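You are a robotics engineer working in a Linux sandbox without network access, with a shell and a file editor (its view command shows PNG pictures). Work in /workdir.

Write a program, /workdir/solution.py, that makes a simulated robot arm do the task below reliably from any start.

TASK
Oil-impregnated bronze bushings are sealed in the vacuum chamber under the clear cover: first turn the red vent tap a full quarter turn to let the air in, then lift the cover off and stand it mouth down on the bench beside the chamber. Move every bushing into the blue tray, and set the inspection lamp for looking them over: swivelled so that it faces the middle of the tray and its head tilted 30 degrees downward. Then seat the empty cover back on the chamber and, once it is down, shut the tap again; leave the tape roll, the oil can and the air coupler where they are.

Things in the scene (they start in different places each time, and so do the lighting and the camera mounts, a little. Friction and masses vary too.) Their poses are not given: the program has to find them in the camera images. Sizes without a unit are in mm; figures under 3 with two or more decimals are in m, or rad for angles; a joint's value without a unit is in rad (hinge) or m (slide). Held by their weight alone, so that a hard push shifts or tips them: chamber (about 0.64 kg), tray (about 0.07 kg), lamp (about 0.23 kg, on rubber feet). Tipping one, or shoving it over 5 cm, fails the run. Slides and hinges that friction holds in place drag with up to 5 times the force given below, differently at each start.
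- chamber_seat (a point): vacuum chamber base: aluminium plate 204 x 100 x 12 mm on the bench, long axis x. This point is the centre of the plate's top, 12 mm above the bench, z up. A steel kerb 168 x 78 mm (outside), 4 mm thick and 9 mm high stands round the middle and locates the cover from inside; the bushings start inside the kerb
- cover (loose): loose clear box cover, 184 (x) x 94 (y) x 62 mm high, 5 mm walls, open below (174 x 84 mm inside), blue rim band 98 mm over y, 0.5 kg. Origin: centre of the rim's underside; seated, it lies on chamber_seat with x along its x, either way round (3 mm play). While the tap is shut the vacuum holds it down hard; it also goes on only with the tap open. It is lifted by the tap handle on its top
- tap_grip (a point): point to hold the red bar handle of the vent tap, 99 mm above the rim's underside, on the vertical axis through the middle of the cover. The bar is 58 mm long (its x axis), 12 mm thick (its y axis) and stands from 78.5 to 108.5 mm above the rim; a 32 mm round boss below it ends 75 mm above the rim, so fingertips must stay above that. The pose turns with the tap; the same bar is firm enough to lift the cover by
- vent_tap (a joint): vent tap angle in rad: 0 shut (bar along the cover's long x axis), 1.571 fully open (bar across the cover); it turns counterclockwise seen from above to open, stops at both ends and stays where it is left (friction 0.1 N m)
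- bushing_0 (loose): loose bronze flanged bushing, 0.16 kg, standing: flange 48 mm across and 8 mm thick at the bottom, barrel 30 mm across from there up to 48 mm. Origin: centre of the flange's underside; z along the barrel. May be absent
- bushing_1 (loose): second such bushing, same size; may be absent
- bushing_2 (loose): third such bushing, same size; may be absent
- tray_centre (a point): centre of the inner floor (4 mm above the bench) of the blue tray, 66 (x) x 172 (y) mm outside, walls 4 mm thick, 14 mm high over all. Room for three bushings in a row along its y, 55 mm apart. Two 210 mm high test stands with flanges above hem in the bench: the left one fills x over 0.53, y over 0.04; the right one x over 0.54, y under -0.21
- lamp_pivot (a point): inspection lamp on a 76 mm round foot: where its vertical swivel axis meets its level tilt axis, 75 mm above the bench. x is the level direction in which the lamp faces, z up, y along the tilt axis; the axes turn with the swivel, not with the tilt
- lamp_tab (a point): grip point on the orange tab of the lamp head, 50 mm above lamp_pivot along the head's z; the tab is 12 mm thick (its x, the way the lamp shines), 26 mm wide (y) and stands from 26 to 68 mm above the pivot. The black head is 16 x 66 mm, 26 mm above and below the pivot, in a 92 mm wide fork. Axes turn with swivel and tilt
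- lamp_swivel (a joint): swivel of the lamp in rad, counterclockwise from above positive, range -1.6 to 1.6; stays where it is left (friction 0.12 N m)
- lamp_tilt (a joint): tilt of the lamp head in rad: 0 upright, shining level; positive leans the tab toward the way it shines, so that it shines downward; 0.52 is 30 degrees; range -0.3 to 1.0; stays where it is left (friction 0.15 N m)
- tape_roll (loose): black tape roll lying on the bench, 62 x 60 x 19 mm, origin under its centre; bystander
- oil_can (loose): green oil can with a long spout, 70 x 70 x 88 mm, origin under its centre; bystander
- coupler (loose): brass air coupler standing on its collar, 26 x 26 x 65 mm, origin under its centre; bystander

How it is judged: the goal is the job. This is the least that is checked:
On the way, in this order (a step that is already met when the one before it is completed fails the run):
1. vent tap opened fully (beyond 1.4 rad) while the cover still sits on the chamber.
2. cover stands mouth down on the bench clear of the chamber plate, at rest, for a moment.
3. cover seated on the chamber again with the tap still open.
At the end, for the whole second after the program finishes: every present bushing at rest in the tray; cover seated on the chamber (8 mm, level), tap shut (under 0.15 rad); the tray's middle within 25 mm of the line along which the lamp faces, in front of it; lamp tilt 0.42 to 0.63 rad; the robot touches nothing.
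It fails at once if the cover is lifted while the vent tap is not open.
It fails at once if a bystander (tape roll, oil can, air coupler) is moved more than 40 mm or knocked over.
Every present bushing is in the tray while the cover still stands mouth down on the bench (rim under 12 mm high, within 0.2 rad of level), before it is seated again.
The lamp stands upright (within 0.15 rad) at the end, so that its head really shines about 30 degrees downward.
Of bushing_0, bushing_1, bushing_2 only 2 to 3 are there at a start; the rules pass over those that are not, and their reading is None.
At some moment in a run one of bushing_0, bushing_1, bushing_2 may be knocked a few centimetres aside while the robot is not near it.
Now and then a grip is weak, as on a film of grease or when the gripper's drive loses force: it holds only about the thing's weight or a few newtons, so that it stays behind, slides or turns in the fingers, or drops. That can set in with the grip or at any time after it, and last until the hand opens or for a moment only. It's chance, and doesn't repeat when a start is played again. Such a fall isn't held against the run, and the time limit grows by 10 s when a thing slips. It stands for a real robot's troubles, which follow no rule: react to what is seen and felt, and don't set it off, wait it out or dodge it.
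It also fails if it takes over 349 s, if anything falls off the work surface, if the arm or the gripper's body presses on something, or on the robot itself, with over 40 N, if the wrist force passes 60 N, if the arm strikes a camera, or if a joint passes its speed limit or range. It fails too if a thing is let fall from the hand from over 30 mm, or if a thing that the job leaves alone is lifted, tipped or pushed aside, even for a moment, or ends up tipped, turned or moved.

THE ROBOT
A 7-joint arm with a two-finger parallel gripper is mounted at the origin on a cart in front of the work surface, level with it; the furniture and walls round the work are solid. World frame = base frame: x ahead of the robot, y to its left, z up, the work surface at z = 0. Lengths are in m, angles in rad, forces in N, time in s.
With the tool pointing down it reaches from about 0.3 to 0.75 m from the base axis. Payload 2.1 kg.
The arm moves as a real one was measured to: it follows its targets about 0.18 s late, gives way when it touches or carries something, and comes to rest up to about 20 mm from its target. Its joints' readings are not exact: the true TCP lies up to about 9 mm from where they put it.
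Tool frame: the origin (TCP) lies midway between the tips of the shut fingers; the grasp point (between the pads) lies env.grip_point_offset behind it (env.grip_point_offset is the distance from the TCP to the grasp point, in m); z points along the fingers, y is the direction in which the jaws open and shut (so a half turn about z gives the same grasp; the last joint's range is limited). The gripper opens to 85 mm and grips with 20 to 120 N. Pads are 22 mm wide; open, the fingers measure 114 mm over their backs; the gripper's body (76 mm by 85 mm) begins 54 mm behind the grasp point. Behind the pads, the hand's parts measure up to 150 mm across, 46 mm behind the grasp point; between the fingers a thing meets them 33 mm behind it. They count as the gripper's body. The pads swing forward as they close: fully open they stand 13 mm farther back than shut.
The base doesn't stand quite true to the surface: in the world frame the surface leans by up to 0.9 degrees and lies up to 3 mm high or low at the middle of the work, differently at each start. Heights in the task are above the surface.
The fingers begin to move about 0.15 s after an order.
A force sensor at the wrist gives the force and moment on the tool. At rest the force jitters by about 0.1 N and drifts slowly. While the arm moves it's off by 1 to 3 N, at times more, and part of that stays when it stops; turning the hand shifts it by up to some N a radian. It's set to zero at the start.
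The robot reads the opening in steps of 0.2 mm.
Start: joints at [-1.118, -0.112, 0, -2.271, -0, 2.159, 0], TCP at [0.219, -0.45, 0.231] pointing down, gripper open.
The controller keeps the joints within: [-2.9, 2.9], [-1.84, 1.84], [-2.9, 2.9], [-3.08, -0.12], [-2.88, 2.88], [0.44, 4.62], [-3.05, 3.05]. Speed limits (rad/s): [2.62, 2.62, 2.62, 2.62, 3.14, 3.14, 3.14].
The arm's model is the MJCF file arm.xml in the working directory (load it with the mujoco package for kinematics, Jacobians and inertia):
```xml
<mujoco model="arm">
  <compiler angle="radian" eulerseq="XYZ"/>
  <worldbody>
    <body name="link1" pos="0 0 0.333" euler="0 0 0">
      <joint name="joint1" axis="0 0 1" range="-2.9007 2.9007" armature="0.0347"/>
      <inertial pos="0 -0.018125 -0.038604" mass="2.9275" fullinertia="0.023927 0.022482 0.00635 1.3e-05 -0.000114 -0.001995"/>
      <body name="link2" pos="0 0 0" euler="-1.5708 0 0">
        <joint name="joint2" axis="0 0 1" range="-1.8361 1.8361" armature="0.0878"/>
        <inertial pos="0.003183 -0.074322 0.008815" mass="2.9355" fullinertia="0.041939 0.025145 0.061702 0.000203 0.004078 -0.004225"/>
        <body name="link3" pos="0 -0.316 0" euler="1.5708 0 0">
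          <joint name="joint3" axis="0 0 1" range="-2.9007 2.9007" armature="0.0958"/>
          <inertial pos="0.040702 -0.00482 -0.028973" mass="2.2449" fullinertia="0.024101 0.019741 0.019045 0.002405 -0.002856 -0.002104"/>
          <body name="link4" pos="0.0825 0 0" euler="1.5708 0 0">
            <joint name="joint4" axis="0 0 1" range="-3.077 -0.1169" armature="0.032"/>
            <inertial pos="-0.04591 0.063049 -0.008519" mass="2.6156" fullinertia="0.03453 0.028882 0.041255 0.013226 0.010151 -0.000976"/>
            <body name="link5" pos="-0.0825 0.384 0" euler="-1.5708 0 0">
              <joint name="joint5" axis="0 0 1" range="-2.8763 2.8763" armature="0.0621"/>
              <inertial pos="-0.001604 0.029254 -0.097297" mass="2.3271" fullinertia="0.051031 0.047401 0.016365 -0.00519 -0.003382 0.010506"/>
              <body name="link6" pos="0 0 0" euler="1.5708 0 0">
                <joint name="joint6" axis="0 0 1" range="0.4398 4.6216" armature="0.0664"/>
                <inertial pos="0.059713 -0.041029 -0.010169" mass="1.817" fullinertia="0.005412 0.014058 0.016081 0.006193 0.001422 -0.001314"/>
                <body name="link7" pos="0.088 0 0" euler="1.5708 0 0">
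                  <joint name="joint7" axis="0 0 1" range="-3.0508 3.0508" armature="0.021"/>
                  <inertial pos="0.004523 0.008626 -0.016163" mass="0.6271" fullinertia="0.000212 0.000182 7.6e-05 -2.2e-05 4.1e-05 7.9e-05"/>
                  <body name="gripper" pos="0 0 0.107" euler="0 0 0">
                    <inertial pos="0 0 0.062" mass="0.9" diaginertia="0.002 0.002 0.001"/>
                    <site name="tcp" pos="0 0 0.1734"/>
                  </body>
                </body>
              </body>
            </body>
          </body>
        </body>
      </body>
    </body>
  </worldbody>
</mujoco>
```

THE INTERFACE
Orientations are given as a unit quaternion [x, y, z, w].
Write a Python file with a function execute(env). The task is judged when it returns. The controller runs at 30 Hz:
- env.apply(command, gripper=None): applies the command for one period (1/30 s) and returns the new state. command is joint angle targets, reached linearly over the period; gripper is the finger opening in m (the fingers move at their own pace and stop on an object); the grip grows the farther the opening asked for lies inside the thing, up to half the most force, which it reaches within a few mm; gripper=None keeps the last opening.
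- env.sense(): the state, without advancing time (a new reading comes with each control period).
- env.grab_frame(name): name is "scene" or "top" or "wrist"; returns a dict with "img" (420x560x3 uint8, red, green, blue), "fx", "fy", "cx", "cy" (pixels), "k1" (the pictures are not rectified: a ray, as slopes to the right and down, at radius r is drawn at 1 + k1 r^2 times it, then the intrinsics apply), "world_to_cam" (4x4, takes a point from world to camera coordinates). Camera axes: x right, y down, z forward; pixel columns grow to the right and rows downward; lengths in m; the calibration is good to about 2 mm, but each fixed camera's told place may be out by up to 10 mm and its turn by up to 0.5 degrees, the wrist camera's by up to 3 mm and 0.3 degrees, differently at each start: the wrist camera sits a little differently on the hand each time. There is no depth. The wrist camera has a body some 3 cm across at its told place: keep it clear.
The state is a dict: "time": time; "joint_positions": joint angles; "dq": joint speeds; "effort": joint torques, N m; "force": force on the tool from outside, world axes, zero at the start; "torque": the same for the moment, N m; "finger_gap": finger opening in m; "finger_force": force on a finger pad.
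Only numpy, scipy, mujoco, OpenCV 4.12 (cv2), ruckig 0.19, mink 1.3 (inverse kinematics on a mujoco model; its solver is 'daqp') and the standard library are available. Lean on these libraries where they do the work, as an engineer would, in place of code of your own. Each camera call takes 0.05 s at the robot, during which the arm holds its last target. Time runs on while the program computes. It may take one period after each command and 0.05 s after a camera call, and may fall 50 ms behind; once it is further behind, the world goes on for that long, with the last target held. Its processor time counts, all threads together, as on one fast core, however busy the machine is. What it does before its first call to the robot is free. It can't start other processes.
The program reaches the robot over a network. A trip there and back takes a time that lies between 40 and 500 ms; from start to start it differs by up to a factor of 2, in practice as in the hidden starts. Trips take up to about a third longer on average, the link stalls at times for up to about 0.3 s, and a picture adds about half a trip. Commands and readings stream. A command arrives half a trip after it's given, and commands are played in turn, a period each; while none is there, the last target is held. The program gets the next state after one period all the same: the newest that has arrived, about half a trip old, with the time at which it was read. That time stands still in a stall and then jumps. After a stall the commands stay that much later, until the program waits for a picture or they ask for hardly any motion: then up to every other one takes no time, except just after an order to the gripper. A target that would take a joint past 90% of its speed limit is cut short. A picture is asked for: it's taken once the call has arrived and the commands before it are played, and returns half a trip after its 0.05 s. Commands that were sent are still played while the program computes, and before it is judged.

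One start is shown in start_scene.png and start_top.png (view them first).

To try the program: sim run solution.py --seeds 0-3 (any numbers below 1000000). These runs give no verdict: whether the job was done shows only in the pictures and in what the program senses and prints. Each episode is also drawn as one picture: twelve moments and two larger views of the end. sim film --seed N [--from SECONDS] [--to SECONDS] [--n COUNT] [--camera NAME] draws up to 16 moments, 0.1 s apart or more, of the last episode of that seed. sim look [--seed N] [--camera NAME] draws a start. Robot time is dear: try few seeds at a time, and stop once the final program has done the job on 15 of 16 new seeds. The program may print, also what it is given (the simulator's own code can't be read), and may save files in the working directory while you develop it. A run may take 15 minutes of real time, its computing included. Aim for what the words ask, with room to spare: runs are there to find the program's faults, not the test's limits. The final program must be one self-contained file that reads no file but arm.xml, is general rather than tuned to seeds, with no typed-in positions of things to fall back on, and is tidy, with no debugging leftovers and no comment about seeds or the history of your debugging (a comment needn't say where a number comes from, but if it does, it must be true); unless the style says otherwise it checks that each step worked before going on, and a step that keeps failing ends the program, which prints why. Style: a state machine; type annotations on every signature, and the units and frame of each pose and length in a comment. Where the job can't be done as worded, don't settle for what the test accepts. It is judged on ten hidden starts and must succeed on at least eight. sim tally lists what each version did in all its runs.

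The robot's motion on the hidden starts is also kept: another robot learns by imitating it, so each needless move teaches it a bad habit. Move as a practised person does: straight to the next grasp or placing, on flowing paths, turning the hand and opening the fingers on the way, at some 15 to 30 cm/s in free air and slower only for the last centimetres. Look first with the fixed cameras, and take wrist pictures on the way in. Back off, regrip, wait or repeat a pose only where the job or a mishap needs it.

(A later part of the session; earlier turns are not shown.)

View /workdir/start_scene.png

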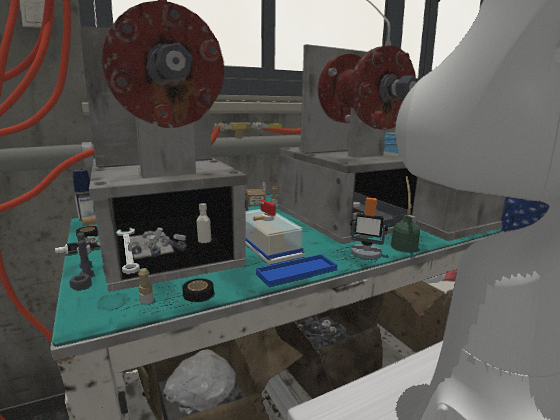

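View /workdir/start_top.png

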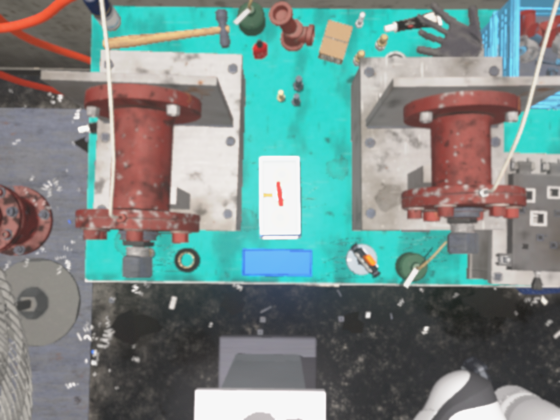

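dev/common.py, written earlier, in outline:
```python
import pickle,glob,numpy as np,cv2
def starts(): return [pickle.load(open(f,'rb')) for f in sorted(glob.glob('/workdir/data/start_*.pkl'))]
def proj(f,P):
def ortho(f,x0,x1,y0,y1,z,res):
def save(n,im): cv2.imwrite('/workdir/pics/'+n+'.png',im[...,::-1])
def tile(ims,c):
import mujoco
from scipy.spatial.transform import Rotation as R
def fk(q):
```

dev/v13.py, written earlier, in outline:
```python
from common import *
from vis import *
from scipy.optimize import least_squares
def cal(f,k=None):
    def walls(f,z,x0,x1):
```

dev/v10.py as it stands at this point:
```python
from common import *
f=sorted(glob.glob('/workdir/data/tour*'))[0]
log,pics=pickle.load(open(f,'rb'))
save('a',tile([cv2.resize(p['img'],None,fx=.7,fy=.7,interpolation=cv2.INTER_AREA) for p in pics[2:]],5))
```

```bash
cd /workdir; cat > solution.py <<'E'
"""Vent the vacuum chamber, move its bushings to the tray, aim the lamp and close up again.

Conventions: lengths in m, angles in rad, forces in N, moments in N m, times in s. A pose is the
vector [x, y, z, yaw, pitch, roll], with the turn Rz(yaw) Ry(pitch) Rx(roll), in the world (base)
frame unless its comment says otherwise. The hand frame has its origin at the TCP, z up the
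fingers toward the wrist and y along the jaws' travel: with all angles zero the hand points down
and the wrist camera is on the robot's side. Each thing's own frame is the one the task gives.
"""
from __future__ import annotations

from collections import Counter
from collections.abc import Callable, Sequence
from dataclasses import dataclass
from enum import Enum, auto
from functools import cached_property
from typing import Any

import cv2
import mink
import mujoco
import numpy as np
import ruckig
from scipy.optimize import least_squares

Array = np.ndarray
Solids = list[Array]  # convex solids, each as its corner points (m)
Watch = Callable[[], bool]  # true when a move must be broken off

# ------------------------------------------------------------------------------------ geometry

UP = np.array([0.0, 0.0, 1.0])


def rotation(yaw: float, pitch: float = 0.0, roll: float = 0.0) -> Array:
    cy, cp, cr = np.cos([yaw, pitch, roll])
    sy, sp, sr = np.sin([yaw, pitch, roll])
    return np.array([[cy * cp, cy * sp * sr - sy * cr, cy * sp * cr + sy * sr],
                     [sy * cp, sy * sp * sr + cy * cr, sy * sp * cr - cy * sr],
                     [-sp, cp * sr, cp * cr]])


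def make_pose(x: float = 0.0, y: float = 0.0, z: float = 0.0,
              yaw: float = 0.0, pitch: float = 0.0, roll: float = 0.0) -> Array:
    return np.array([x, y, z, yaw, pitch, roll])


def to_matrix(pose: Array) -> Array:
    matrix = np.eye(4)
    matrix[:3, :3], matrix[:3, 3] = rotation(*pose[3:]), pose[:3]
    return matrix


def to_pose(matrix: Array) -> Array:
    return make_pose(*matrix[:3, 3], np.arctan2(matrix[1, 0], matrix[0, 0]),
                     -np.arcsin(np.clip(matrix[2, 0], -1, 1)),
                     np.arctan2(matrix[2, 1], matrix[2, 2]))


def compose(frame: Array, local: Array) -> Array:
    """World pose of `local`, a pose in `frame`."""
    return to_pose(to_matrix(frame) @ to_matrix(local))


def inverse(pose: Array) -> Array:
    return to_pose(np.linalg.inv(to_matrix(pose)))


def relative(frame: Array, pose: Array) -> Array:
    """The world pose `pose` as seen in `frame`."""
    return compose(inverse(frame), pose)


def raised(pose: Array, height: float) -> Array:
    """`pose` moved up the world's z by `height` (m)."""
    return pose + make_pose(z=height)


def tilt_of(pose: Array) -> float:
    """Angle (rad) between the pose's z and the world's."""
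    return float(np.arccos(np.clip(np.cos(pose[4]) * np.cos(pose[5]), -1, 1)))


def apart(a: Array, b: Array) -> float:
    """Level distance (m) between two poses or points."""
    return float(np.hypot(a[0] - b[0], a[1] - b[1]))


def wrap(angle: float, period: float = 2 * np.pi) -> float:
    return (angle + period / 2) % period - period / 2


def box(length: float, width: float, bottom: float, top: float, radius: float = 0.0) -> Array:
    """Corner points (m) of a box round the z axis, its edges rounded by `radius`."""
    corners = np.array([[x, y, z] for x in (-length / 2, length / 2)
                        for y in (-width / 2, width / 2) for z in (bottom, top)])
    if not radius:
        return corners
    inward = np.sign(corners.mean(axis=0) - corners) * radius
    normals = np.array([n for n in np.ndindex(2, 2, 2) if any(n)], float)
    return np.vstack([corners + inward * (1 - n / np.linalg.norm(n)) for n in normals])


def ring(radius: float, z: float, count: int = 28) -> Array:
    """Points (m) on a circle round the z axis."""
    angle = np.linspace(0, 2 * np.pi, count, endpoint=False)
    return np.c_[radius * np.cos(angle), radius * np.sin(angle), np.full(count, z)]


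def cylinder(radius: float, bottom: float, top: float, count: int = 28) -> Array:
    return np.vstack([ring(radius, bottom, count), ring(radius, top, count)])


def placed(solids: Solids, pose: Array) -> Solids:
    """Solids given in a thing's frame, in the world; angles missing from `pose` are zero."""
    turn = rotation(*pose[3:])
    return [solid @ turn.T + pose[:3] for solid in solids]


# The things' shapes (m), each in its own frame.
PLATE = [box(0.204, 0.100, -0.012, 0.0, 0.002)]
COVER = [box(0.184, 0.094, 0.0, 0.062), box(0.184, 0.098, 0.0, 0.010)]
BAR = [box(0.058, 0.012, 0.0785, 0.1085, 0.004)]  # cover frame, turned with the tap
TRAY = [box(0.066, 0.172, 0.0, 0.014)]  # origin on the bench
BUSHING = [cylinder(0.024, 0.0, 0.008), cylinder(0.015, 0.008, 0.048)]
LAMP_FRAME = [  # origin at the pivot, turned with the swivel
    cylinder(0.038, -0.072, -0.065), box(0.0115, 0.080, -0.044, -0.038),
    *(box(0.0115, 0.005, -0.044, 0.005) + [0, side * 0.0375, 0] for side in (-1, 1)),
    *(cylinder(0.0086, side * 0.041, side * 0.0456, 12)[:, [0, 2, 1]] for side in (-1, 1))]
LAMP_HEAD = [box(0.016, 0.066, -0.026, 0.026, 0.0045), box(0.020, 0.056, -0.020, 0.020)]
LAMP_TAB = [box(0.012, 0.026, 0.024, 0.068, 0.003)]  # both: origin at the pivot, tilted

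# Heights (m) above the bench.
PLATE_TOP, TRAY_FLOOR, TRAY_TOP, PIVOT_HEIGHT = 0.012, 0.004, 0.014, 0.075
KERB_HEIGHT, BUSHING_HEIGHT = 0.009, 0.048  # m above the plate
BAR_WIDTH, BARREL_WIDTH, FLANGE_WIDTH, TAB_WIDTH = 0.012, 0.030, 0.048, 0.012  # m

# The test stands (m, world): front faces, inner edges of their tops, and their height.
STAND_FRONT, LEFT_STAND, RIGHT_STAND, STAND_TOP = 0.535, 0.046, -0.215, 0.215

# ----------------------------------------------------------------------------------------- arm

PERIOD = 1 / 30  # s
FAST, BRISK, SLOW = 0.25, 0.12, 0.04  # m/s: in free air, near things, the last centimetre
ACCELERATION, JERK = 0.8, 4.0  # m/s^2, m/s^3
TURN_RADIUS = 0.16  # m: a turn of the hand is timed as a path of this length per rad
ELBOW_SWING = 1.2  # rad, joint 3: keeps the forearm away from the left stand's flange
TOOL_FROM_HAND = np.diag([1.0, -1.0, -1.0, 1.0])

# The arm's drive, identified from its torque readings: springs and dampers at the joints and at
# the flange, dry friction, and a steady torque error that grows with the joint's gravity load.
JOINT_SPRING = np.diag([40.0, 30, 50, 25, 35, 25, 10])  # N m/rad
JOINT_DAMPER = np.diag([4.0, 6, 5, 5, 3, 2, 1])  # N m s/rad
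FLANGE_SPRING = np.diag([400.0, 400, 400, 15, 15, 15])  # N/m, N m/rad
FLANGE_DAMPER = np.diag([37.0, 37, 37, 2, 2, 2])  # N s/m, N m s/rad
FRICTION = np.array([0.55, 1.0, 0.6, 0.85, 0.75, 0.55, 0.42])  # N m
TORQUE_BIAS = np.array([-0.45, -0.85, -0.13, 1.15, -0.07, 0.07, -0.02])  # N m
GRAVITY_SHARE = np.array([0.0, 0.03, 0.03, 0.0, 0.0, 0.0, 0.0])
# True joint angle minus its reading (rad), calibrated from wrist pictures.
JOINT_OFFSET = np.array([0.0, -4.1, 6.6, -2.4, 15.3, -12.8, -1.8]) * 1e-3


def progress(length: float, speed: float) -> Array:
    """Share of a rest-to-rest move of `length` (m) that is done after each period."""
    request, trajectory = ruckig.InputParameter(1), ruckig.Trajectory(1)
    request.target_position = [max(length, 1e-4)]
    request.max_velocity, request.max_acceleration = [speed], [ACCELERATION]
    request.max_jerk = [JERK]
    ruckig.Ruckig(1).calculate(request, trajectory)
    times = np.minimum(np.arange(PERIOD, trajectory.duration + PERIOD, PERIOD),
                       trajectory.duration)
    return np.array([trajectory.at_time(t)[0][0] for t in times]) / max(length, 1e-4)


@dataclass
class Leg:
    """A straight stretch of a hand path."""
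    goal: Array  # hand pose
    speed: float = FAST  # m/s
    blend: float = 0.02  # m before the goal at which the next leg sets in


def blended_path(start: Array, legs: Sequence[Leg]) -> Array:
    """Hand poses, one a period, through the legs' goals with the corners rounded."""
    parts, first, origin = [], 0, start
    for leg in legs:
        step = leg.goal - origin
        length = max(np.linalg.norm(step[:3]), TURN_RADIUS * np.abs(step[3:]).max())
        share = progress(length, leg.speed)
        parts.append((first, share, step))
        first += max(int(np.searchsorted(share * length, length - leg.blend)), len(share) // 2)
        origin = leg.goal
    path = np.tile(start, (max(begin + len(share) for begin, share, _ in parts), 1))
    for begin, share, step in parts:
        path[begin:begin + len(share)] += share[:, None] * step
        path[begin + len(share):] += step
    return path


class Arm:
    """Streams hand poses to the soft arm, leading its lag, friction and load."""

    def __init__(self, env: Any, model: mujoco.MjModel) -> None:
        self.env, self.model, self.data = env, model, mujoco.MjData(model)
        self.configuration = mink.Configuration(model)
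        self.reach = mink.FrameTask("tcp", "site", position_cost=1.0, orientation_cost=0.3)
        self.elbow = mink.PostureTask(model, cost=0.1 * np.eye(7)[2])
        self.limits = [mink.ConfigurationLimit(model, min_distance_from_limits=0.05)]
        self.state: dict[str, Any] = env.sense()
        self.opening: float | None = None  # m, asked of the fingers
        self.push = np.zeros(3)  # N, world: force the hand is to exert
        self.push_point = np.zeros(3)  # m, hand frame: where it acts
        self.pushing = np.zeros(3)  # N, world: `push`, ramped
        self.ticks = 0
        self.command = self.state["joint_positions"] + JOINT_OFFSET  # rad, true joint angles
        self.give_in()

    def hand_at(self, joints: Array) -> Array:
        """Hand pose for true joint angles (rad)."""
        self.data.qpos[:] = joints
        mujoco.mj_kinematics(self.model, self.data)
        tool = np.eye(4)
        tool[:3, :3], tool[:3, 3] = self.data.site_xmat[0].reshape(3, 3), self.data.site_xpos[0]
        return to_pose(tool @ TOOL_FROM_HAND)

    @property
    def hand(self) -> Array:
        """Measured hand pose."""
        return self.hand_at(self.state["joint_positions"] + JOINT_OFFSET)

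    @property
    def gap(self) -> float:
        """Measured finger opening (m)."""
        return self.state["finger_gap"]

    def give_in(self) -> None:
        """Take the measured pose for the target, so that the arm stops straining."""
        self.joints = self.state["joint_positions"] + JOINT_OFFSET  # rad, planned
        self.configuration.update(self.joints)
        self.target = self.hand  # hand pose, planned
        self.speeds = np.zeros(7)  # rad/s, planned
        self.sliding = np.zeros(7)  # -1 to 1: the way each joint last moved
        self.fading: Array | None = None  # rad: the step this makes in the command, eased out

    def step(self, target: Array) -> None:
        """Command the hand pose `target` for one period."""
        self.target, self.ticks = target, self.ticks + 1
        swing = min(self.ticks * PERIOD / 2.4, 1.0)
        self.elbow.set_target(np.eye(7)[2] * ELBOW_SWING * swing ** 2 * (3 - 2 * swing))
        self.reach.set_target(mink.SE3.from_matrix(to_matrix(target) @ TOOL_FROM_HAND))
        for _ in range(2):
            velocity = mink.solve_ik(self.configuration, [self.reach, self.elbow], PERIOD,
                                     "daqp", damping=1e-7, limits=self.limits)
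            self.configuration.integrate_inplace(velocity, PERIOD)
        joints = self.configuration.q.copy()
        command = joints + self.lead(joints)
        self.fading = 0.75 * (self.command - command if self.fading is None else self.fading)
        self.command = command + self.fading
        self.state = self.env.apply(self.command - JOINT_OFFSET, self.opening)

    def lead(self, joints: Array) -> Array:
        """How far (rad) the command must lie beyond `joints` for the arm to follow the plan."""
        speeds = (joints - self.joints) / PERIOD
        accelerations = (speeds - self.speeds) / PERIOD
        self.sliding = np.clip(self.sliding + np.clip(speeds / 0.02, -0.5, 0.5), -1, 1)
        self.joints, self.speeds = joints, speeds
        change = self.push - self.pushing
        self.pushing += change * min(0.3, 2.0 / max(np.linalg.norm(change), 1e-9))

        model, data, gripper = self.model, self.data, self.model.body("gripper").id
        data.qpos[:] = joints
        mujoco.mj_forward(model, data)
        flange, contact, inertia = np.zeros((6, 7)), np.zeros((3, 7)), np.zeros(7)
        mujoco.mj_jacBody(model, data, flange[:3], flange[3:], gripper)
        mujoco.mj_jac(model, data, contact, None,
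                      placed([self.push_point], self.target)[0], gripper)
        mujoco.mj_mulM(model, data, inertia, accelerations)
        torque = (inertia + (JOINT_DAMPER + flange.T @ FLANGE_DAMPER @ flange) @ speeds
                  + FRICTION * self.sliding + TORQUE_BIAS + GRAVITY_SHARE * data.qfrc_bias
                  + contact.T @ self.pushing)
        return np.linalg.solve(JOINT_SPRING + flange.T @ FLANGE_SPRING @ flange, torque)

    def follow(self, path: Array, watch: Watch | None = None) -> bool:
        """Run through hand poses, one a period; brake and return False if `watch` objects."""
        for index, pose in enumerate(path):
            self.step(pose)
            if watch is not None and watch():
                for at in index + np.cumsum(np.linspace(1, 0, 8)[1:]):
                    self.step(np.array([np.interp(at, range(len(path)), c) for c in path.T]))
                return False
        return True

    def travel(self, *legs: Leg, watch: Watch | None = None) -> bool:
        return self.follow(blended_path(self.target, legs), watch)

    def hold(self, duration: float) -> None:
        for _ in range(round(duration / PERIOD)):
            self.step(self.target)

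    def grip(self, width: float) -> bool:
        """Close on a thing `width` (m) thick; tell whether it is between the pads."""
        self.opening = width - 0.010
        for _ in range(50):
            self.step(self.target)
            if self.state["finger_force"] > 15 or self.gap < width - 0.005:
                break
        self.hold(2 * PERIOD)
        return abs(self.gap - width) < 0.004

    def release(self, opening: float) -> None:
        """Stop pushing and open the fingers to `opening` (m)."""
        self.push, self.opening = np.zeros(3), opening
        self.hold(0.3)


# -------------------------------------------------------------------------------------- vision

@dataclass
class Outline:
    """Edge points of one picture and the solids whose silhouette should explain them."""
    view: View
    edges: Array  # rows of rectified position (px from the centre) and outward unit normal
    solids: Callable[[Array], Solids]  # world solids (m) for a parameter vector


class View:
    """One picture with its camera model and colour classes."""

    def __init__(self, frame: dict[str, Any], camera: Array, hand: Array | None = None,
                 gap: float = 0.0) -> None:
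        self.camera = camera  # 4x4, camera to world (m)
        self.hand, self.gap = hand, gap  # hand pose and opening (m), for a wrist picture
        self.focal = np.array([frame["fx"], frame["fy"]])  # px
        self.centre = np.array([frame["cx"], frame["cy"]])  # px
        self.k1: float = frame["k1"]
        hue, colour, self.light = cv2.split(cv2.cvtColor(frame["img"], cv2.COLOR_RGB2HSV))
        self.bench = (hue > 72) & (hue < 96) & (colour > 110) & (self.light > 35)
        self.blue = (hue >= 96) & (hue < 125) & (colour > 80) & (self.light > 50)
        self.red = ((hue < 6) | (hue > 170)) & (colour > 120) & (self.light > 50)
        warm = (hue >= 6) & (hue < 36)
        self.orange = warm & (colour > 140) & (self.light > 70)
        self.bronze = warm & (colour > 70) & (self.light > 45)

    @cached_property
    def hidden(self) -> Array:
        """Pixels that the gripper may cover."""
        mask = np.zeros(self.light.shape, np.uint8)
        if self.hand is not None:
            back = 0.013 * (self.gap / 0.085) ** 2  # m that the pads have swung back
            for side in (-1, 1):
                pad = box(0.022, 0.011, back - 0.001, 0.045) + [0, side * (self.gap / 2 + 0.0035), 0]
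                link = box(0.022, 0.019, back + 0.012, 0.06) + [0, side * (self.gap / 2 + 0.010), 0]
                mask |= self.silhouette(placed([pad, link], self.hand))
            mask[312:] = 1
        return mask > 0

    def rectified(self, points: Array) -> Array:
        """World points (m) in an undistorted picture (px from the centre)."""
        local = (points - self.camera[:3, 3]) @ self.camera[:3, :3]
        return local[..., :2] / np.maximum(local[..., 2:], 1e-3) * self.focal

    def pixels(self, points: Array) -> Array:
        """World points (m) as column and row of the picture."""
        slope = self.rectified(points) / self.focal
        squared = np.minimum((slope ** 2).sum(axis=-1, keepdims=True), 2.0)
        return slope * (1 + self.k1 * squared) * self.focal + self.centre

    def undistorted(self, pixels: Array) -> Array:
        drawn = slope = (pixels - self.centre) / self.focal
        for _ in range(5):
            slope = drawn / (1 + self.k1 * (slope ** 2).sum(axis=-1, keepdims=True))
        return slope * self.focal

    def on_level(self, mask: Array, z: float) -> Array:
        """World points (m) at which the rays of the mask's pixels meet the height `z` (m)."""
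        slopes = self.undistorted(np.argwhere(mask)[:, ::-1]) / self.focal
        rays = np.c_[slopes, np.ones(len(slopes))] @ self.camera[:3, :3].T
        return self.camera[:3, 3] + rays * (z - self.camera[2, 3]) / rays[:, 2:]

    def blobs(self, mask: Array, z: float, least: int) -> list[Array]:
        """The mask's patches of at least `least` pixels, largest first, as `on_level` points."""
        _, labels, stats, _ = cv2.connectedComponentsWithStats(mask.astype(np.uint8))
        areas = stats[1:, cv2.CC_STAT_AREA]
        return [self.on_level(labels == i + 1, z) for i in np.argsort(-areas) if areas[i] >= least]

    def silhouette(self, solids: Solids) -> Array:
        mask = np.zeros(self.light.shape, np.uint8)
        for solid in solids:
            corners = np.rint(np.clip(self.pixels(solid), -5000, 5000)).astype(np.int32)
            cv2.fillConvexPoly(mask, cv2.convexHull(corners), 1)
        return mask > 0

    def edges(self, inside: Array, outside: Array | None = None, fingers: bool = False) -> Array:
        """The border of `inside` (toward `outside` only, if given), as in `Outline.edges`."""
        kernel = np.ones((3, 3), np.uint8)
        mask = cv2.morphologyEx(inside.astype(np.uint8), cv2.MORPH_OPEN, kernel)
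        mask = cv2.morphologyEx(mask, cv2.MORPH_CLOSE, kernel)
        contours, _ = cv2.findContours(mask, cv2.RETR_LIST, cv2.CHAIN_APPROX_NONE)
        points = np.vstack([np.zeros((0, 2), int), *(c[::2, 0] for c in contours if len(c) > 30)])
        points = points[np.all((points > 3) & (points < np.array(mask.shape[::-1]) - 4), axis=1)]
        column, row = points.T
        soft = cv2.GaussianBlur(mask.astype(np.float32), (7, 7), 1.5)
        normals = np.c_[soft[row, column - 1] - soft[row, column + 1],
                        soft[row - 1, column] - soft[row + 1, column]]
        normals /= np.linalg.norm(normals, axis=1, keepdims=True) + 1e-9
        keep = fingers | ~self.hidden[row, column]
        if outside is not None:
            beyond = np.rint(points + 2.5 * normals).astype(int)
            keep &= outside[beyond[:, 1], beyond[:, 0]]
        border = points + 0.5 * normals * np.abs(normals).max(axis=1, keepdims=True)
        return np.c_[self.undistorted(border), normals][keep]

    @cached_property
    def against_bench(self) -> Array:
        """Edges of everything that stands out from the bench."""
        return self.edges(~self.bench)

    def misfit(self, edges: Array, solids: Solids) -> tuple[Array, Array]:
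        """Each edge point's signed distance (px) from the solids' silhouette, and its normal."""
        distance, normal = np.full(len(edges), np.inf), np.zeros((len(edges), 2))
        for solid in solids:
            hull = self.rectified(solid)
            hull = hull[cv2.convexHull(hull.astype(np.float32), returnPoints=False)[:, 0]]
            sides = np.concatenate([hull[1:], hull[:1]]) - hull
            outward = sides[:, ::-1] * [1, -1] / (np.hypot(*sides.T)[:, None] + 1e-12)
            beyond = edges[:, :2] @ outward.T - (hull * outward).sum(axis=1)
            side = beyond.argmax(axis=1)
            beyond = beyond[np.arange(len(edges)), side]
            nearer = beyond < distance
            distance[nearer], normal[nearer] = beyond[nearer], outward[side[nearer]]
        return distance, normal

    def matching(self, edges: Array, solids: Solids, gate: float) -> Array:
        """The edge points that run along the solids' silhouette within `gate` (px)."""
        distance, normal = self.misfit(edges, solids)
        return edges[(np.abs(distance) < gate) & ((normal * edges[:, 2:]).sum(axis=1) > 0.8)]


def fit(outlines: Sequence[Outline], guess: Array, spread: Sequence[float],
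        gates: Sequence[float] = (20, 6, 2.5)) -> tuple[Array, list[int]]:
    """Parameters, within about `spread` of `guess`, that lay the silhouettes on the edges.

    Edge points are chosen afresh within each of the `gates` (px). Also returns how many points
    of each outline the result explains.
    """
    scale, shift = np.array(spread), np.zeros(len(spread))

    def residuals(trial: Array, chosen: list[Array], softness: float) -> Array:
        distance = np.concatenate([o.view.misfit(edges, o.solids(guess + trial * scale))[0]
                                   for o, edges in zip(outlines, chosen)]) / softness
        return np.r_[np.sign(distance) * softness * np.sqrt(np.log1p(distance ** 2)), trial]

    def matches(gate: float) -> list[Array]:
        return [o.view.matching(o.edges, o.solids(guess + shift * scale), gate) for o in outlines]

    for gate in gates:
        chosen = [edges[::1 + len(edges) // 200] for edges in matches(gate)]
        shift = least_squares(residuals, shift, args=(chosen, gate / 3), method="lm",
                              x_scale=1.0, max_nfev=6, xtol=1e-3, ftol=1e-2).x
    return guess + shift * scale, [len(edges) for edges in matches(1.5)]


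def rectangle_pose(points: Array, z: float) -> Array:
    """Level pose at height `z` (m) of the rectangle round world points, x along its length."""
    (x, y), (a, b), degrees = cv2.minAreaRect(points[:, :2].astype(np.float32) * 1000)
    yaw = np.radians(degrees) + (np.pi / 2 if a < b else 0)
    return make_pose(x / 1000, y / 1000, z, wrap(yaw, np.pi))


def within_reach(points: Array) -> bool:
    """Whether world points (m) lie on the free part of the bench that the arm can work on."""
    x, y = points[:, :2].mean(axis=0)
    return 0.39 < x < 0.78 and abs(y) < 0.45 and (x < STAND_FRONT or RIGHT_STAND < y < LEFT_STAND)


def camera_shift(view: View) -> Array | None:
    """How far (m, hand frame) the wrist camera sits from its told place, by the fingertips."""
    edges = view.edges((view.light < 200) & ~view.bench & ~view.red & ~view.orange, fingers=True)
    tip_row = view.rectified(placed([np.array([-0.009, 0.0, 0.0])], view.hand)[0])[1]
    edges = edges[np.abs(edges[:, 1] - tip_row - 10) < 28]
    pad = np.vstack([box(0.0184, 0.0074, 0.0, 0.001), box(0.021, 0.0074, 0.020, 0.035)])
    pads = [pad + [0, side * (view.gap + 0.0074) / 2 + 0.0003, 0] for side in (-1, 1)]
    outline = Outline(view, edges, lambda shift: placed([p - shift for p in pads], view.hand))
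    shift, (count,) = fit([outline], np.zeros(3), [0.002] * 3, (20, 10, 4, 2))
    return shift if count > 35 and np.abs(shift).max() < 0.005 else None


@dataclass
class Cover:
    pose: Array  # of the rim's centre
    tap: float  # rad from shut


def fit_cover(view: View, guess: Cover, plate: Array | None,
              tilt_spread: float = 0.03, gates: Sequence[float] = (20, 6, 2.5)) -> tuple[Cover, int]:
    """The cover and how many edge points bear it out; `plate` None means seated on the plate."""
    def body(p: Array) -> Solids:
        return placed(COVER, p[:6]) + placed(PLATE, p[:6] if plate is None else plate)

    def bar(p: Array) -> Solids:
        return placed(placed(BAR, make_pose(yaw=p[6])), p[:6])

    outlines = [Outline(view, view.against_bench, body), Outline(view, view.edges(view.red), bar)]
    found, (on_body, on_bar) = fit(outlines, np.r_[guess.pose, guess.tap],
                                   [0.02, 0.02, 0.01, 0.1, tilt_spread, tilt_spread, 0.2], gates)
    return Cover(found[:6], found[6]), on_body + on_bar if on_bar > 12 else 0


def fit_level(view: View, edges: Array, solids: Solids, guess: Array, spread: float,
              others: Solids = ()) -> Array | None:
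    """Pose of a level thing within about `spread` (m) of `guess`, or None if it isn't seen."""
    outline = Outline(view, edges, lambda p: [*placed(solids, p), *others])
    gates = (30, 10, 3) if spread > 0.005 else (10, 4, 2)
    found, (count,) = fit([outline], guess[:4], [spread, spread, spread / 2, spread * 5], gates)
    return make_pose(*found) if count > 60 else None


def fit_lamp(view: View, guess: Array) -> Array | None:
    """Pose of the lamp's head: at the pivot, yaw the way it faces, pitch its tilt."""
    def body(p: Array) -> Solids:
        return placed(LAMP_FRAME, p[:4]) + placed(LAMP_HEAD + LAMP_TAB, p)

    outlines = [Outline(view, view.against_bench, body),
                Outline(view, view.edges(view.orange), lambda p: placed(LAMP_TAB, p))]
    found, (on_body, on_tab) = fit(outlines, guess[:5], [0.02, 0.02, 0.002, 0.3, 0.15],
                                   (25, 10, 3))
    return make_pose(*found) if on_body > 80 and on_tab > 30 else None


def fit_bushing(view: View, edges: Array, guess: Array, z_spread: float,
                tilt_spread: float) -> tuple[Array, int]:
    """Pose of a bushing near `guess`, and how many edge points bear it out."""
    def pose(p: Array) -> Array:
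        return compose(guess + make_pose(*p[:3]), make_pose(pitch=p[3], roll=p[4]))

    outline = Outline(view, edges, lambda p: placed(BUSHING, pose(p)))
    found, (count,) = fit([outline], np.zeros(5), [0.01, 0.01, z_spread, tilt_spread, tilt_spread],
                          (12, 5, 2))
    return pose(found), count


def find_bushings(view: View, support: Callable[[Array], Array]) -> list[Array]:
    """Poses of the bushings in a wrist picture; `support` gives the height (m) under x, y."""
    x, y = np.meshgrid(np.arange(0.40, 0.80, 0.004), np.arange(-0.22, 0.12, 0.004))
    spots = np.c_[x.ravel(), y.ravel()]
    spots = np.c_[spots, support(spots)]
    samples = np.vstack([ring(0.021, 0.008, 12), ring(0.0125, BUSHING_HEIGHT, 8)])
    pixels = view.pixels(spots[:, None] + samples).astype(np.float32)

    def share(mask: Array) -> Array:
        return cv2.remap(mask.astype(np.float32), pixels, None, cv2.INTER_LINEAR).mean(axis=1)

    seen = share(~view.hidden)
    score = share(view.bronze & ~view.hidden) / np.maximum(seen, 0.5)
    edges, found = view.edges(view.bronze), []
    while score.max() > 0.8 and len(found) < 3:
        spot = spots[score.argmax()]
        pose, count = fit_bushing(view, edges, make_pose(*spot), 0.002, 0.02)
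        score[np.hypot(*(spots[:, :2] - spot[:2]).T) < 0.035] = 0
        if count > 25:
            found.append(pose)
    return found


# ----------------------------------------------------------------------------------- clearance

@dataclass
class Block:
    """An upright obstacle with rounded corners that stands on the bench."""
    pose: Array  # of its middle
    half: tuple[float, float]  # m along its x and y, without the rounding
    top: float  # m, world z
    radius: float = 0.0  # m

    def distance(self, points: Array) -> Array:
        """Signed distance (m) of world points."""
        beyond = np.abs((points - self.pose[:3]) @ rotation(self.pose[3]))[:, :2] - self.half
        level = np.hypot(*np.maximum(beyond, 0).T) + np.minimum(beyond.max(axis=1), 0)
        return np.maximum(level - self.radius, points[:, 2] - self.top)


STANDS = [Block(make_pose(STAND_FRONT + 0.2, edge + side * 0.2), (0.2, 0.2), STAND_TOP)
          for edge, side in ((LEFT_STAND, 1), (RIGHT_STAND, -1))]
WRIST_CAMERA = np.array([-0.067, -0.015, 0.143])  # m, hand frame


def clearance(hand: Array, opening: float, blocks: Sequence[Block]) -> float:
    """Least distance (m) from the fingers, knuckles, body and camera to the blocks."""
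    inner, knuckle = opening / 2, 0.062 + 0.14 * opening
    profile = [(0.011, inner, 0.0), (0.011, inner + 0.008, 0.0), (0.014, inner + 0.017, 0.02),
               (0.017, inner + 0.02, 0.045), (0.014, knuckle, 0.075), (0.014, knuckle, 0.095),
               (0.032, 0.035, 0.075)]  # m, hand frame: half thickness, half width, height
    points = np.array([[a * x, b * y, z] for x, y, z in profile for a in (-1, 0, 1) for b in (-1, 1)])
    points, camera = placed([points, WRIST_CAMERA[None]], hand)
    return min(min(b.distance(points).min(), b.distance(camera)[0] - 0.018) for b in blocks)


def roomiest(choices: Sequence[Array], opening: float, blocks: Sequence[Block]) -> Array:
    """The first hand pose with 7 mm of clearance, or else the one with the most."""
    return max(choices, key=lambda hand: min(clearance(hand, opening, blocks), 0.007))


# ----------------------------------------------------------------------------------------- job

TAP_OPEN = np.pi / 2  # rad
LAMP_TILT = np.radians(30)  # rad
NARROW, WIDE = 0.028, 0.044  # m: openings for the bar and the tab, and for a barrel
BAR_GRIP, TAB_GRIP, BARREL_GRIP = 0.086, 0.036, 0.020  # m: TCP above rim, pivot, flange's underside
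COVER_WEIGHT, BUSHING_WEIGHT = 4.9, 1.57  # N
SLOT_PITCH = 0.053  # m between bushings along the tray's y
TRIES = 5


class State(Enum):
    SURVEY = auto()
    GRIP_TAP = auto()
    OPEN_TAP = auto()
    PARK_COVER = auto()
    FIND_BUSHINGS = auto()
    PICK_BUSHING = auto()
    PLACE_BUSHING = auto()
    SET_LAMP = auto()
    INSPECT = auto()
    SEAT_COVER = auto()
    SHUT_TAP = auto()
    WITHDRAW = auto()
    DONE = auto()


class Setback(Exception):
    """A step didn't work; the job goes on from `resume`."""

    def __init__(self, reason: str, resume: State) -> None:
        super().__init__(reason)
        self.resume = resume


class Job:
    """The state machine: each state is the method of the same name and returns the next."""

    plate: Array  # pose of chamber_seat
    cover: Cover
    tray: Array  # pose of the tray's underside
    lamp: Array  # pose of the head, as in `fit_lamp`
    held: Array  # pose of the gripped thing, hand frame

    def __init__(self, env: Any) -> None:
        self.env, self.arm = env, Arm(env, mujoco.MjModel.from_xml_path("arm.xml"))
        self.camera_shift: Array | None = None  # m, hand frame
        self.bushings: list[Array] = []  # poses, as last seen or put
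        self.bushing_count = 0
        self.cover_moved = False
        self.closing_up = False
        self.lamp_set = False

    def run(self) -> None:
        state, setbacks = State.SURVEY, Counter()
        while state is not State.DONE:
            try:
                state = getattr(self, state.name.lower())()
            except Setback as setback:
                setbacks[state] += 1
                print(f"{self.arm.state['time']:.1f} s, {state.name}: {setback}")
                if setbacks[state] >= TRIES:
                    print(f"Giving up: {state.name} failed {TRIES} times.")
                    return
                state = setback.resume
        print(f"Done: {self.bushing_count} bushings in the tray, lamp set, chamber shut.")

    # Looking

    def look(self) -> View:
        """A wrist picture, its camera pose corrected by the arm's and the mount's calibration."""
        arm, frame = self.arm, self.env.grab_frame("wrist")
        arm.state = self.env.sense()
        told_hand = to_matrix(arm.hand_at(arm.state["joint_positions"]))
        mount = np.linalg.inv(frame["world_to_cam"] @ told_hand)
        if self.camera_shift is None:
            view = View(frame, to_matrix(arm.hand) @ mount, arm.hand, arm.gap)
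            self.camera_shift = camera_shift(view) if arm.gap > 0.02 else None
        if self.camera_shift is not None:
            mount[:3, 3] += self.camera_shift
        return View(frame, to_matrix(arm.hand) @ mount, arm.hand, arm.gap)

    def support(self, spots: Array) -> Array:
        """World z (m) of what a thing would stand on at each world x, y (m)."""
        def on(pose: Array, half: tuple[float, float]) -> Array:
            local = (spots - pose[:2]) @ rotation(pose[3])[:2, :2]
            return np.all(np.abs(local) < half, axis=1)

        return np.select([on(self.plate, (0.102, 0.05)), on(self.tray, (0.033, 0.086))],
                         [self.plate[2], self.tray[2] + TRAY_FLOOR], self.plate[2] - PLATE_TOP)

    def see_tray(self, view: View, spread: float) -> None:
        tray = fit_level(view, view.edges(view.blue, view.bench), TRAY, self.tray, spread)
        self.tray = self.tray if tray is None else tray

    def see_plate(self, view: View) -> None:
        plate = fit_level(view, view.against_bench, PLATE, self.plate, 0.004,
                          placed(COVER, self.cover.pose))
        self.plate = self.plate if plate is None else plate

    def see_cover(self, view: View, guess: Cover, resume: State) -> None:
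        cover, count = fit_cover(view, guess, self.plate if self.cover_moved else None)
        if count < 120:
            raise Setback("the cover isn't where it should be", resume)
        self.cover = cover
        if not self.cover_moved:
            self.plate = make_pose(*cover.pose[:4])

    def see_bushings(self, view: View) -> None:
        """Replace what is known of the bushings by what the picture shows, where it can."""
        seen = find_bushings(view, self.support)

        def out_of_sight(pose: Array) -> bool:
            outline = view.pixels(np.vstack(placed(BUSHING, pose)))
            return bool(np.any((outline < 0) | (outline > (559, 262))))

        self.bushings = seen + [old for old in self.bushings if out_of_sight(old)
                                and all(apart(old, new) > 0.04 for new in seen)]
        self.bushing_count = min(max(self.bushing_count, len(seen)), 3)

    # What the job has come to

    def in_tray(self, bushing: Array) -> bool:
        x, y, z = relative(self.tray, bushing)[:3]
        return abs(x) < 0.009 and abs(y) < 0.062 and z < TRAY_FLOOR + 0.005

    def seated(self) -> bool:
        local = relative(self.plate, self.cover.pose)
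        return np.abs(local[:2]).max() < 0.006 and local[2] < 0.003 and tilt_of(local) < 0.045

    def parked(self) -> bool:
        local = relative(self.plate, self.cover.pose)
        return abs(local[1]) > 0.1 and local[2] < 0.004 - PLATE_TOP and tilt_of(local) < 0.06

    def facing_for_tray(self) -> float:
        """World yaw (rad) from the lamp to the tray's middle."""
        return float(np.arctan2(*(self.tray - self.lamp)[1::-1]))

    def lamp_is_right(self) -> bool:
        return (abs(wrap(self.lamp[3] - self.facing_for_tray())) * apart(self.lamp, self.tray) < 0.012
                and abs(self.lamp[4] - LAMP_TILT) < 0.055)

    # Planning

    def blocks(self, but: Array | None = None) -> list[Block]:
        """What the hand must keep clear of, leaving out the bushing `but`."""
        cover, lamp = self.cover.pose, self.lamp
        return [*STANDS, Block(cover, (0.092, 0.047), cover[2] + 0.075),
                Block(cover, (0.006, 0.029), cover[2] + 0.109),
                Block(lamp, (0.010, 0.046), lamp[2] + 0.026),
                Block(compose(lamp, make_pose(z=0.05)), (0.012, 0.013), lamp[2] + 0.068),
                *(Block(b, (0, 0), b[2] + BUSHING_HEIGHT, 0.015) for b in self.bushings
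                  if b is not but)]

    def bar_grip(self) -> Array:
        """Hand pose on the tap's bar, in the cover's frame turned with the tap.

        The hand leans along the bar: enough for the camera to clear the right stand where the
        cover is parked, and little enough for the forearm to clear the left one at the chamber.
        """
        lean = np.clip(0.08 + (LEFT_STAND - self.plate[1] - 0.075) / 0.28, 0.05, 0.16)
        return make_pose(x=-0.01 * lean, z=BAR_GRIP, pitch=lean)

    def parking(self) -> Array:
        """Cover pose on the bench between the chamber and the right stand."""
        spot = compose(self.plate, make_pose(y=-0.112, z=-PLATE_TOP))
        return make_pose(spot[0], max(spot[1], RIGHT_STAND + 0.054), spot[2], self.plate[3] * 0.7)

    def over(self, goal: Array, height: float) -> list[Leg]:
        """Legs that rise to the world z `height` (m), if below it, and go on to `goal`."""
        start = self.arm.target
        if start[2] > height - 0.005:
            return [Leg(goal)]
        return [Leg(raised(start, height - start[2]), blend=0.025), Leg(goal)]

    def lost(self, width: float) -> Watch:
        """Watch for a thing `width` (m) thick leaving the fingers."""
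        return lambda: self.arm.gap < width - 0.005

    def turn(self, start: Array, end: Array, speed: float) -> None:
        """Turn the gripped thing from the pose `start` to `end`; `speed` is in rad/s."""
        grip, step = relative(start, self.arm.target), end - start
        share = progress(TURN_RADIUS * np.abs(step[3:]).max(), TURN_RADIUS * speed)
        self.arm.follow(np.array([compose(start + s * step, grip) for s in share]))

    # States

    def survey(self) -> State:
        """Find the tap, the tray and the lamp roughly, from above."""
        frame = self.env.grab_frame("top")
        view = View(frame, np.linalg.inv(frame["world_to_cam"]))

        def largest(name: str, mask: Array, z: float, least: int) -> Array:
            for points in view.blobs(mask, z, least):
                if within_reach(points):
                    return points
            raise Setback(f"the {name} isn't in the top picture", State.SURVEY)

        bar = rectangle_pose(largest("tap", view.red, PLATE_TOP + 0.105, 30), PLATE_TOP)
        self.plate, self.cover = bar, Cover(bar, 0.0)
        self.tray = rectangle_pose(largest("tray", view.blue, TRAY_TOP, 500), 0.0)
        self.tray[3] = wrap(self.tray[3] + np.pi / 2, np.pi)
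        tab = largest("lamp", view.orange, PIVOT_HEIGHT + 0.055, 25).mean(axis=0)
        dark = view.on_level((view.light < 130) & ~view.bench, PIVOT_HEIGHT)
        dark = dark[np.hypot(*(dark - tab)[:, :2].T) < 0.05, :2]
        if len(dark) < 20:
            raise Setback("the lamp's head isn't in the top picture", State.SURVEY)
        thin = np.linalg.eigh(np.cov(dark.T))[1][:, 0]
        self.lamp = make_pose(*tab[:2], PIVOT_HEIGHT)
        toward = self.facing_for_tray()
        self.lamp[3] = toward + wrap(np.arctan2(thin[1], thin[0]) - toward, np.pi)
        return State.GRIP_TAP

    def grip_tap(self) -> State:
        """Look at the cover on the way in and take hold of the tap's bar."""
        arm = self.arm
        arm.opening = NARROW
        tap = compose(self.cover.pose, make_pose(yaw=self.cover.tap))
        hover = compose(make_pose(*tap[:2], self.plate[2], tap[3]),
                        self.bar_grip() + make_pose(x=0.012, z=0.085))
        hover[1] = np.clip(hover[1], RIGHT_STAND + 0.105, LEFT_STAND - 0.1)
        arm.travel(*self.over(hover, 0.16))
        view = self.look()
        bars = view.blobs(view.red, tap[2] + 0.1, 300)
        if not bars:
            raise Setback("the tap isn't in the wrist picture", State.GRIP_TAP)
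        guess = self.cover.pose.copy()
        guess[:2] = rectangle_pose(bars[0], 0.0)[:2]
        self.see_cover(view, Cover(guess, self.cover.tap), State.GRIP_TAP)
        if self.cover_moved:
            self.see_plate(view)

        grip = compose(compose(self.cover.pose, make_pose(yaw=self.cover.tap)), self.bar_grip())
        arm.travel(Leg(raised(grip, 0.038), blend=0.02), Leg(grip, BRISK))
        if not arm.grip(BAR_WIDTH):
            arm.release(NARROW)
            raise Setback("missed the tap's bar", State.GRIP_TAP)
        self.held = relative(arm.hand, self.cover.pose)
        if not self.closing_up:
            return State.PARK_COVER if self.cover.tap > TAP_OPEN - 0.08 else State.OPEN_TAP
        return State.SHUT_TAP if self.seated() else State.SEAT_COVER

    def turn_tap(self, goal: float) -> None:
        """Turn the gripped tap onto its stop at `goal` (rad), bearing down on the chamber."""
        arm = self.arm
        arm.push, arm.push_point = -8 * UP, np.zeros(3)
        for _ in range(2):
            start = make_pose(*self.cover.pose[:3], self.cover.pose[3] + self.cover.tap)
            angle = goal - self.cover.tap
            self.turn(start, start + make_pose(yaw=angle + 0.025 * np.sign(angle)), 1.3)
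            arm.push = np.zeros(3)
            self.see_cover(self.look(), Cover(self.cover.pose, goal), State.GRIP_TAP)
            arm.give_in()
            if abs(self.cover.tap - goal) < 0.06:
                self.held = relative(arm.hand, self.cover.pose)
                return
            if abs(arm.gap - BAR_WIDTH) > 0.002:
                break
            arm.push = -8 * UP
        arm.release(NARROW)
        raise Setback(f"the tap stayed at {self.cover.tap:.2f} rad", State.GRIP_TAP)

    def open_tap(self) -> State:
        self.turn_tap(TAP_OPEN)
        return State.PARK_COVER

    def carry_cover(self, *legs: Leg) -> None:
        """Carry the gripped cover along legs whose goals are poses of the cover."""
        arm, grip = self.arm, inverse(self.held)
        self.cover_moved = True
        arm.push = COVER_WEIGHT * UP
        arm.push_point = compose(self.held, make_pose(z=0.045))[:3]
        if not arm.travel(*(Leg(compose(leg.goal, grip), leg.speed, leg.blend) for leg in legs),
                          watch=self.lost(BAR_WIDTH)):
            arm.release(NARROW)
            raise Setback("the cover slipped from the fingers", State.GRIP_TAP)
        self.cover.pose = legs[-1].goal

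    def park_cover(self) -> State:
        """Lift the cover over the bushings and stand it beside the chamber."""
        arm, start, spot = self.arm, self.cover.pose, self.parking()
        height = self.plate[2] + BUSHING_HEIGHT + 0.022  # m, world z of the rim
        self.carry_cover(Leg(raised(start, height - start[2]), BRISK, 0.012),
                         Leg(raised(spot, height - spot[2]), FAST, 0.006),
                         Leg(raised(spot, 0.008), BRISK, 0.005), Leg(raised(spot, -0.002), SLOW))
        arm.push = np.zeros(3)
        arm.hold(0.15)
        arm.release(NARROW)
        return State.FIND_BUSHINGS

    def find_bushings(self) -> State:
        """Look over the open chamber."""
        arm = self.arm
        hover = compose(self.plate, make_pose(-0.005, -0.015, 0.16, 0.7))
        legs = self.over(hover, 0.125)
        arm.opening = WIDE
        arm.travel(*legs)
        view = self.look()
        self.see_plate(view)
        self.see_tray(view, 0.015)
        self.see_bushings(view)
        if self.bushing_count < 2:
            raise Setback("fewer than two bushings are to be seen", State.FIND_BUSHINGS)
        return State.PICK_BUSHING

    def barrel_grip(self, bushing: Array, liked_yaw: float, but: Array | None) -> Array:
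        """Hand pose on a bushing, as near to `liked_yaw` (rad) as the room round it allows."""
        yaws = sorted(np.arange(-0.6, 2.0, 0.1), key=lambda yaw: abs(yaw - liked_yaw))
        centre = compose(bushing, make_pose(z=BARREL_GRIP))[:3]
        return roomiest([make_pose(*centre, yaw) for yaw in yaws], WIDE, self.blocks(but))

    def pick_bushing(self) -> State:
        """Grip the nearest bushing that isn't in the tray yet."""
        arm = self.arm

        def nearest() -> Array | None:
            waiting = [b for b in self.bushings if not self.in_tray(b)]
            return min(waiting, key=lambda b: b[0], default=None)

        if nearest() is None:
            return State.SET_LAMP
        if arm.target[2] < 0.1:
            hover = raised(self.barrel_grip(nearest(), 0.6, nearest()), 0.075)
            hover += make_pose(0.008, -0.006)
            arm.travel(*self.over(hover, 0.085))
            self.see_bushings(self.look())
        bushing = nearest()
        if bushing is None:
            raise Setback("a bushing has gone from its place", State.FIND_BUSHINGS)
        grip = self.barrel_grip(bushing, 0.6, bushing)
        arm.travel(Leg(raised(grip, 0.045), blend=0.015), Leg(grip, BRISK))
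        if not arm.grip(BARREL_WIDTH):
            arm.release(WIDE)
            raise Setback("missed the bushing", State.FIND_BUSHINGS)
        self.held = relative(arm.hand, bushing)
        self.held[[1, 3]] = 0.0
        self.bushings = [b for b in self.bushings if b is not bushing]
        return State.PLACE_BUSHING

    def free_slot(self) -> Array:
        """Bushing pose on the tray's floor with room round it; the ends are filled first."""
        slots = [compose(self.tray, make_pose(y=k * SLOT_PITCH, z=TRAY_FLOOR)) for k in (1, -1, 0)]

        def room(slot: Array) -> float:
            return min([FLANGE_WIDTH + 0.002, *(apart(slot, b) for b in self.bushings)])

        return max(slots, key=room)

    def place_bushing(self) -> State:
        """Carry the gripped bushing low to the tray, look, and stand it in a free slot."""
        arm, start, slot = self.arm, self.arm.target, self.free_slot()
        arm.push, arm.push_point = BUSHING_WEIGHT * UP, np.zeros(3)
        hover = self.barrel_grip(slot, 1.0, None)
        hover[2] = self.tray[2] + TRAY_TOP + 0.012 - self.held[2]
        lifted = raised(start, KERB_HEIGHT + 0.013)
        before = make_pose(hover[0] + 0.055, (hover[1] * 3 + start[1]) / 4, lifted[2],
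                           (hover[3] + start[3]) / 2)
        if not arm.travel(Leg(lifted, BRISK, 0.008), Leg(before, blend=0.04), Leg(hover),
                          watch=self.lost(BARREL_WIDTH)):
            arm.release(WIDE)
            raise Setback("the bushing slipped from the fingers", State.FIND_BUSHINGS)

        view = self.look()
        self.see_tray(view, 0.004)
        bushing, count = fit_bushing(view, view.edges(view.bronze),
                                     compose(view.hand, self.held), 0.004, 0.03)
        self.held = relative(view.hand, bushing)
        slot = self.free_slot()
        down = arm.target + make_pose(*(slot - bushing)[:3])
        arm.travel(Leg(raised(down, 0.014), BRISK, 0.004), Leg(raised(down, -0.001), SLOW * 1.5))
        arm.release(WIDE)
        self.bushings.append(slot)
        return State.PICK_BUSHING

    def set_lamp(self) -> State:
        """Swivel the lamp toward the tray and tilt its head, bearing down so that it stands."""
        arm = self.arm
        yaw = self.lamp[3] - np.pi / 2
        hover = compose(make_pose(*self.lamp[:3], yaw), make_pose(x=0.012, z=0.125))
        legs = self.over(hover, 0.165)
        arm.travel(*legs)
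        arm.opening = NARROW
        view = self.look()
        tabs = [t for t in view.blobs(view.orange, self.lamp[2] + 0.05, 300)
                if apart(t.mean(axis=0), self.lamp) < 0.06]
        if not tabs:
            raise Setback("the lamp's tab isn't in the wrist picture", State.SET_LAMP)
        guess = self.lamp.copy()
        guess[2] = self.tray[2] + PIVOT_HEIGHT
        guess[:2] += tabs[0].mean(axis=0)[:2] - compose(guess, make_pose(z=0.05))[:2]
        lamp = fit_lamp(view, guess)
        if lamp is None:
            raise Setback("the lamp can't be made out", State.SET_LAMP)
        self.lamp = lamp

        grips = [compose(lamp, make_pose(y=0.015 * lean, z=TAB_GRIP, yaw=-np.pi / 2, pitch=lean))
                 for lean in np.arange(0, -0.41, -0.05)]
        grip = roomiest(grips, NARROW, STANDS)
        arm.travel(Leg(compose(grip, make_pose(z=0.045)), blend=0.015), Leg(grip, BRISK))
        if not arm.grip(TAB_WIDTH):
            arm.release(NARROW)
            raise Setback("missed the lamp's tab", State.SET_LAMP)
        goal = make_pose(*lamp[:3], lamp[3] + wrap(self.facing_for_tray() - lamp[3]), LAMP_TILT)
        goal[3:5] += 0.015 * np.sign(goal - lamp)[3:5]
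        arm.push_point = relative(arm.target, lamp)[:3]
        backward = -rotation((lamp[3] + goal[3]) / 2)[:, 0] * np.sign(goal[4] - lamp[4])
        arm.push = -20 * UP + 3 * backward
        arm.hold(0.25)
        self.turn(lamp, goal, 0.7)
        arm.push = np.zeros(3)
        arm.hold(0.3)
        arm.release(NARROW)
        self.lamp = goal
        return State.INSPECT

    def inspect(self) -> State:
        """On the way back to the cover, check the lamp and the tray."""
        arm = self.arm
        middle = (self.lamp + self.tray) / 2
        lookout = make_pose(middle[0] + 0.05, middle[1] + 0.02, 0.21, 0.3)
        arm.travel(Leg(compose(arm.target, make_pose(z=0.05)), BRISK * 1.5, 0.015), Leg(lookout))
        view = self.look()
        self.see_tray(view, 0.004)
        self.see_bushings(view)
        lamp = fit_lamp(view, self.lamp)
        if lamp is None:
            raise Setback("the lamp can't be made out", State.SET_LAMP)
        self.lamp = lamp
        if sum(self.in_tray(b) for b in self.bushings) < self.bushing_count:
            raise Setback("a bushing isn't in the tray", State.FIND_BUSHINGS)
        if not self.lamp_is_right():
            raise Setback("the lamp isn't set right", State.SET_LAMP)
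        self.closing_up = True
        return State.GRIP_TAP

    def seat_cover(self) -> State:
        """Bring the cover over the kerb, look, and let it down."""
        arm, start = self.arm, self.cover.pose
        height = self.plate[2] + KERB_HEIGHT + 0.015  # m, world z of the rim
        self.carry_cover(Leg(raised(start, height - start[2]), BRISK, 0.008),
                         Leg(raised(self.plate, KERB_HEIGHT + 0.010)))
        view = self.look()
        self.see_cover(view, self.cover, State.GRIP_TAP)
        self.held = relative(arm.target, self.cover.pose)
        self.carry_cover(Leg(raised(self.plate, KERB_HEIGHT + 0.005), SLOW, 0.002),
                         Leg(raised(self.plate, -0.002), SLOW))
        arm.push = -2 * UP
        arm.hold(0.15)
        self.see_cover(self.look(), Cover(self.plate, self.cover.tap), State.GRIP_TAP)
        arm.give_in()
        self.held = relative(arm.hand, self.cover.pose)
        if not self.seated():
            raise Setback("the cover didn't go down over the kerb", State.SEAT_COVER)
        return State.SHUT_TAP

    def shut_tap(self) -> State:
        self.turn_tap(0.0)
        return State.WITHDRAW

    def withdraw(self) -> State:
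        """Let go, rise clear and check the result."""
        arm = self.arm
        arm.release(NARROW)
        arm.travel(Leg(arm.target + make_pose(y=-0.002, z=0.07), BRISK * 1.5))
        self.see_cover(self.look(), self.cover, State.GRIP_TAP)
        if not self.seated() or self.cover.tap > 0.09:
            raise Setback("the chamber isn't shut", State.GRIP_TAP)
        return State.DONE


def execute(env: Any) -> None:
    Job(env).run()
E
cat > dev/wrap.py <<'E'
import pickle,time,sys,traceback,numpy as np,types,os
S=types.ModuleType('sol'); sys.modules['sol']=S; exec(compile(open('solution.py').read(),'solution.py','exec'),S.__dict__)
np.set_printoptions(precision=4,suppress=True,linewidth=160)
def execute(env):
    L={'log':[],'pics':[],'ev':[]}; box={}
    class E:
        grip_point_offset=env.grip_point_offset
        def sense(s): return env.sense()
        def apply(s,u,g=None):
            st=env.apply(u,g); a=box['j'].arm; L['log'].append((u,a.joints.copy(),a.target.copy(),st,g,a.pushing.copy(),a.sliding.copy())); return st
        def grab_frame(s,n):
            f=env.grab_frame(n); j=box['j']; import copy
            L['pics'].append(dict(f,name=n,i=len(L['log']),s=env.sense(),st=box.get('st'),shift=j.camera_shift,know=snap(j))); return f
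    def snap(j):
        o={k:np.copy(getattr(j,k)) for k in('plate','tray','lamp','held') if hasattr(j,k)}
        if hasattr(j,'cover'): o['cover']=np.r_[j.cover.pose,j.cover.tap]
        o['b']=np.array(j.bushings); return o
    j=box['j']=S.Job(E())
    def deco(name,fn):
        def w():
            box['st']=name; L['ev'].append((name,len(L['log']),j.arm.state['time'],snap(j))); return fn()
        return w
    for st in S.State:
        n=st.name.lower()
        if hasattr(j,n): setattr(j,n,deco(n,getattr(j,n)))
    if os.path.exists('dev/inject.py'): exec(open('dev/inject.py').read(),dict(globals(),j=j,L=L,box=box))
    try: j.run()
    except Exception: print(traceback.format_exc())
    finally:
        L['end']=snap(j); fn='data/run_%d.pkl'%int(time.time()*1000); pickle.dump(L,open(fn,'wb')); print(fn,'shift',j.camera_shift)
E
cat > dev/t1.py <<'E'
from common import *
import sys,os; os.chdir('/workdir'); sys.path.insert(0,'/workdir'); import solution as S,time
for s in starts():
    class E:
        def sense(_): return s['s']
        def grab_frame(_,n): return s[n]
    j=S.Job(E()); t=time.time(); j.survey(); print(j.plate[:4],j.tray[:4],j.lamp[:4],round(time.time()-t,3))
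from v13 import HE
for k,fn in enumerate(sorted(glob.glob('/workdir/data/tour*'))):
    log,pics=pickle.load(open(fn,'rb'))
    for f in pics[3:5]:
        class E:
            def sense(_): return f['s']
            def grab_frame(_,n): return f
        j=S.Job(E()); t=time.time(); v=j.look(); print(j.camera_shift*1e3,np.array([HE[k][0][1],HE[k][0][0],-HE[k][0][2]]),time.time()-t)
E
cd dev; python t1.py
```

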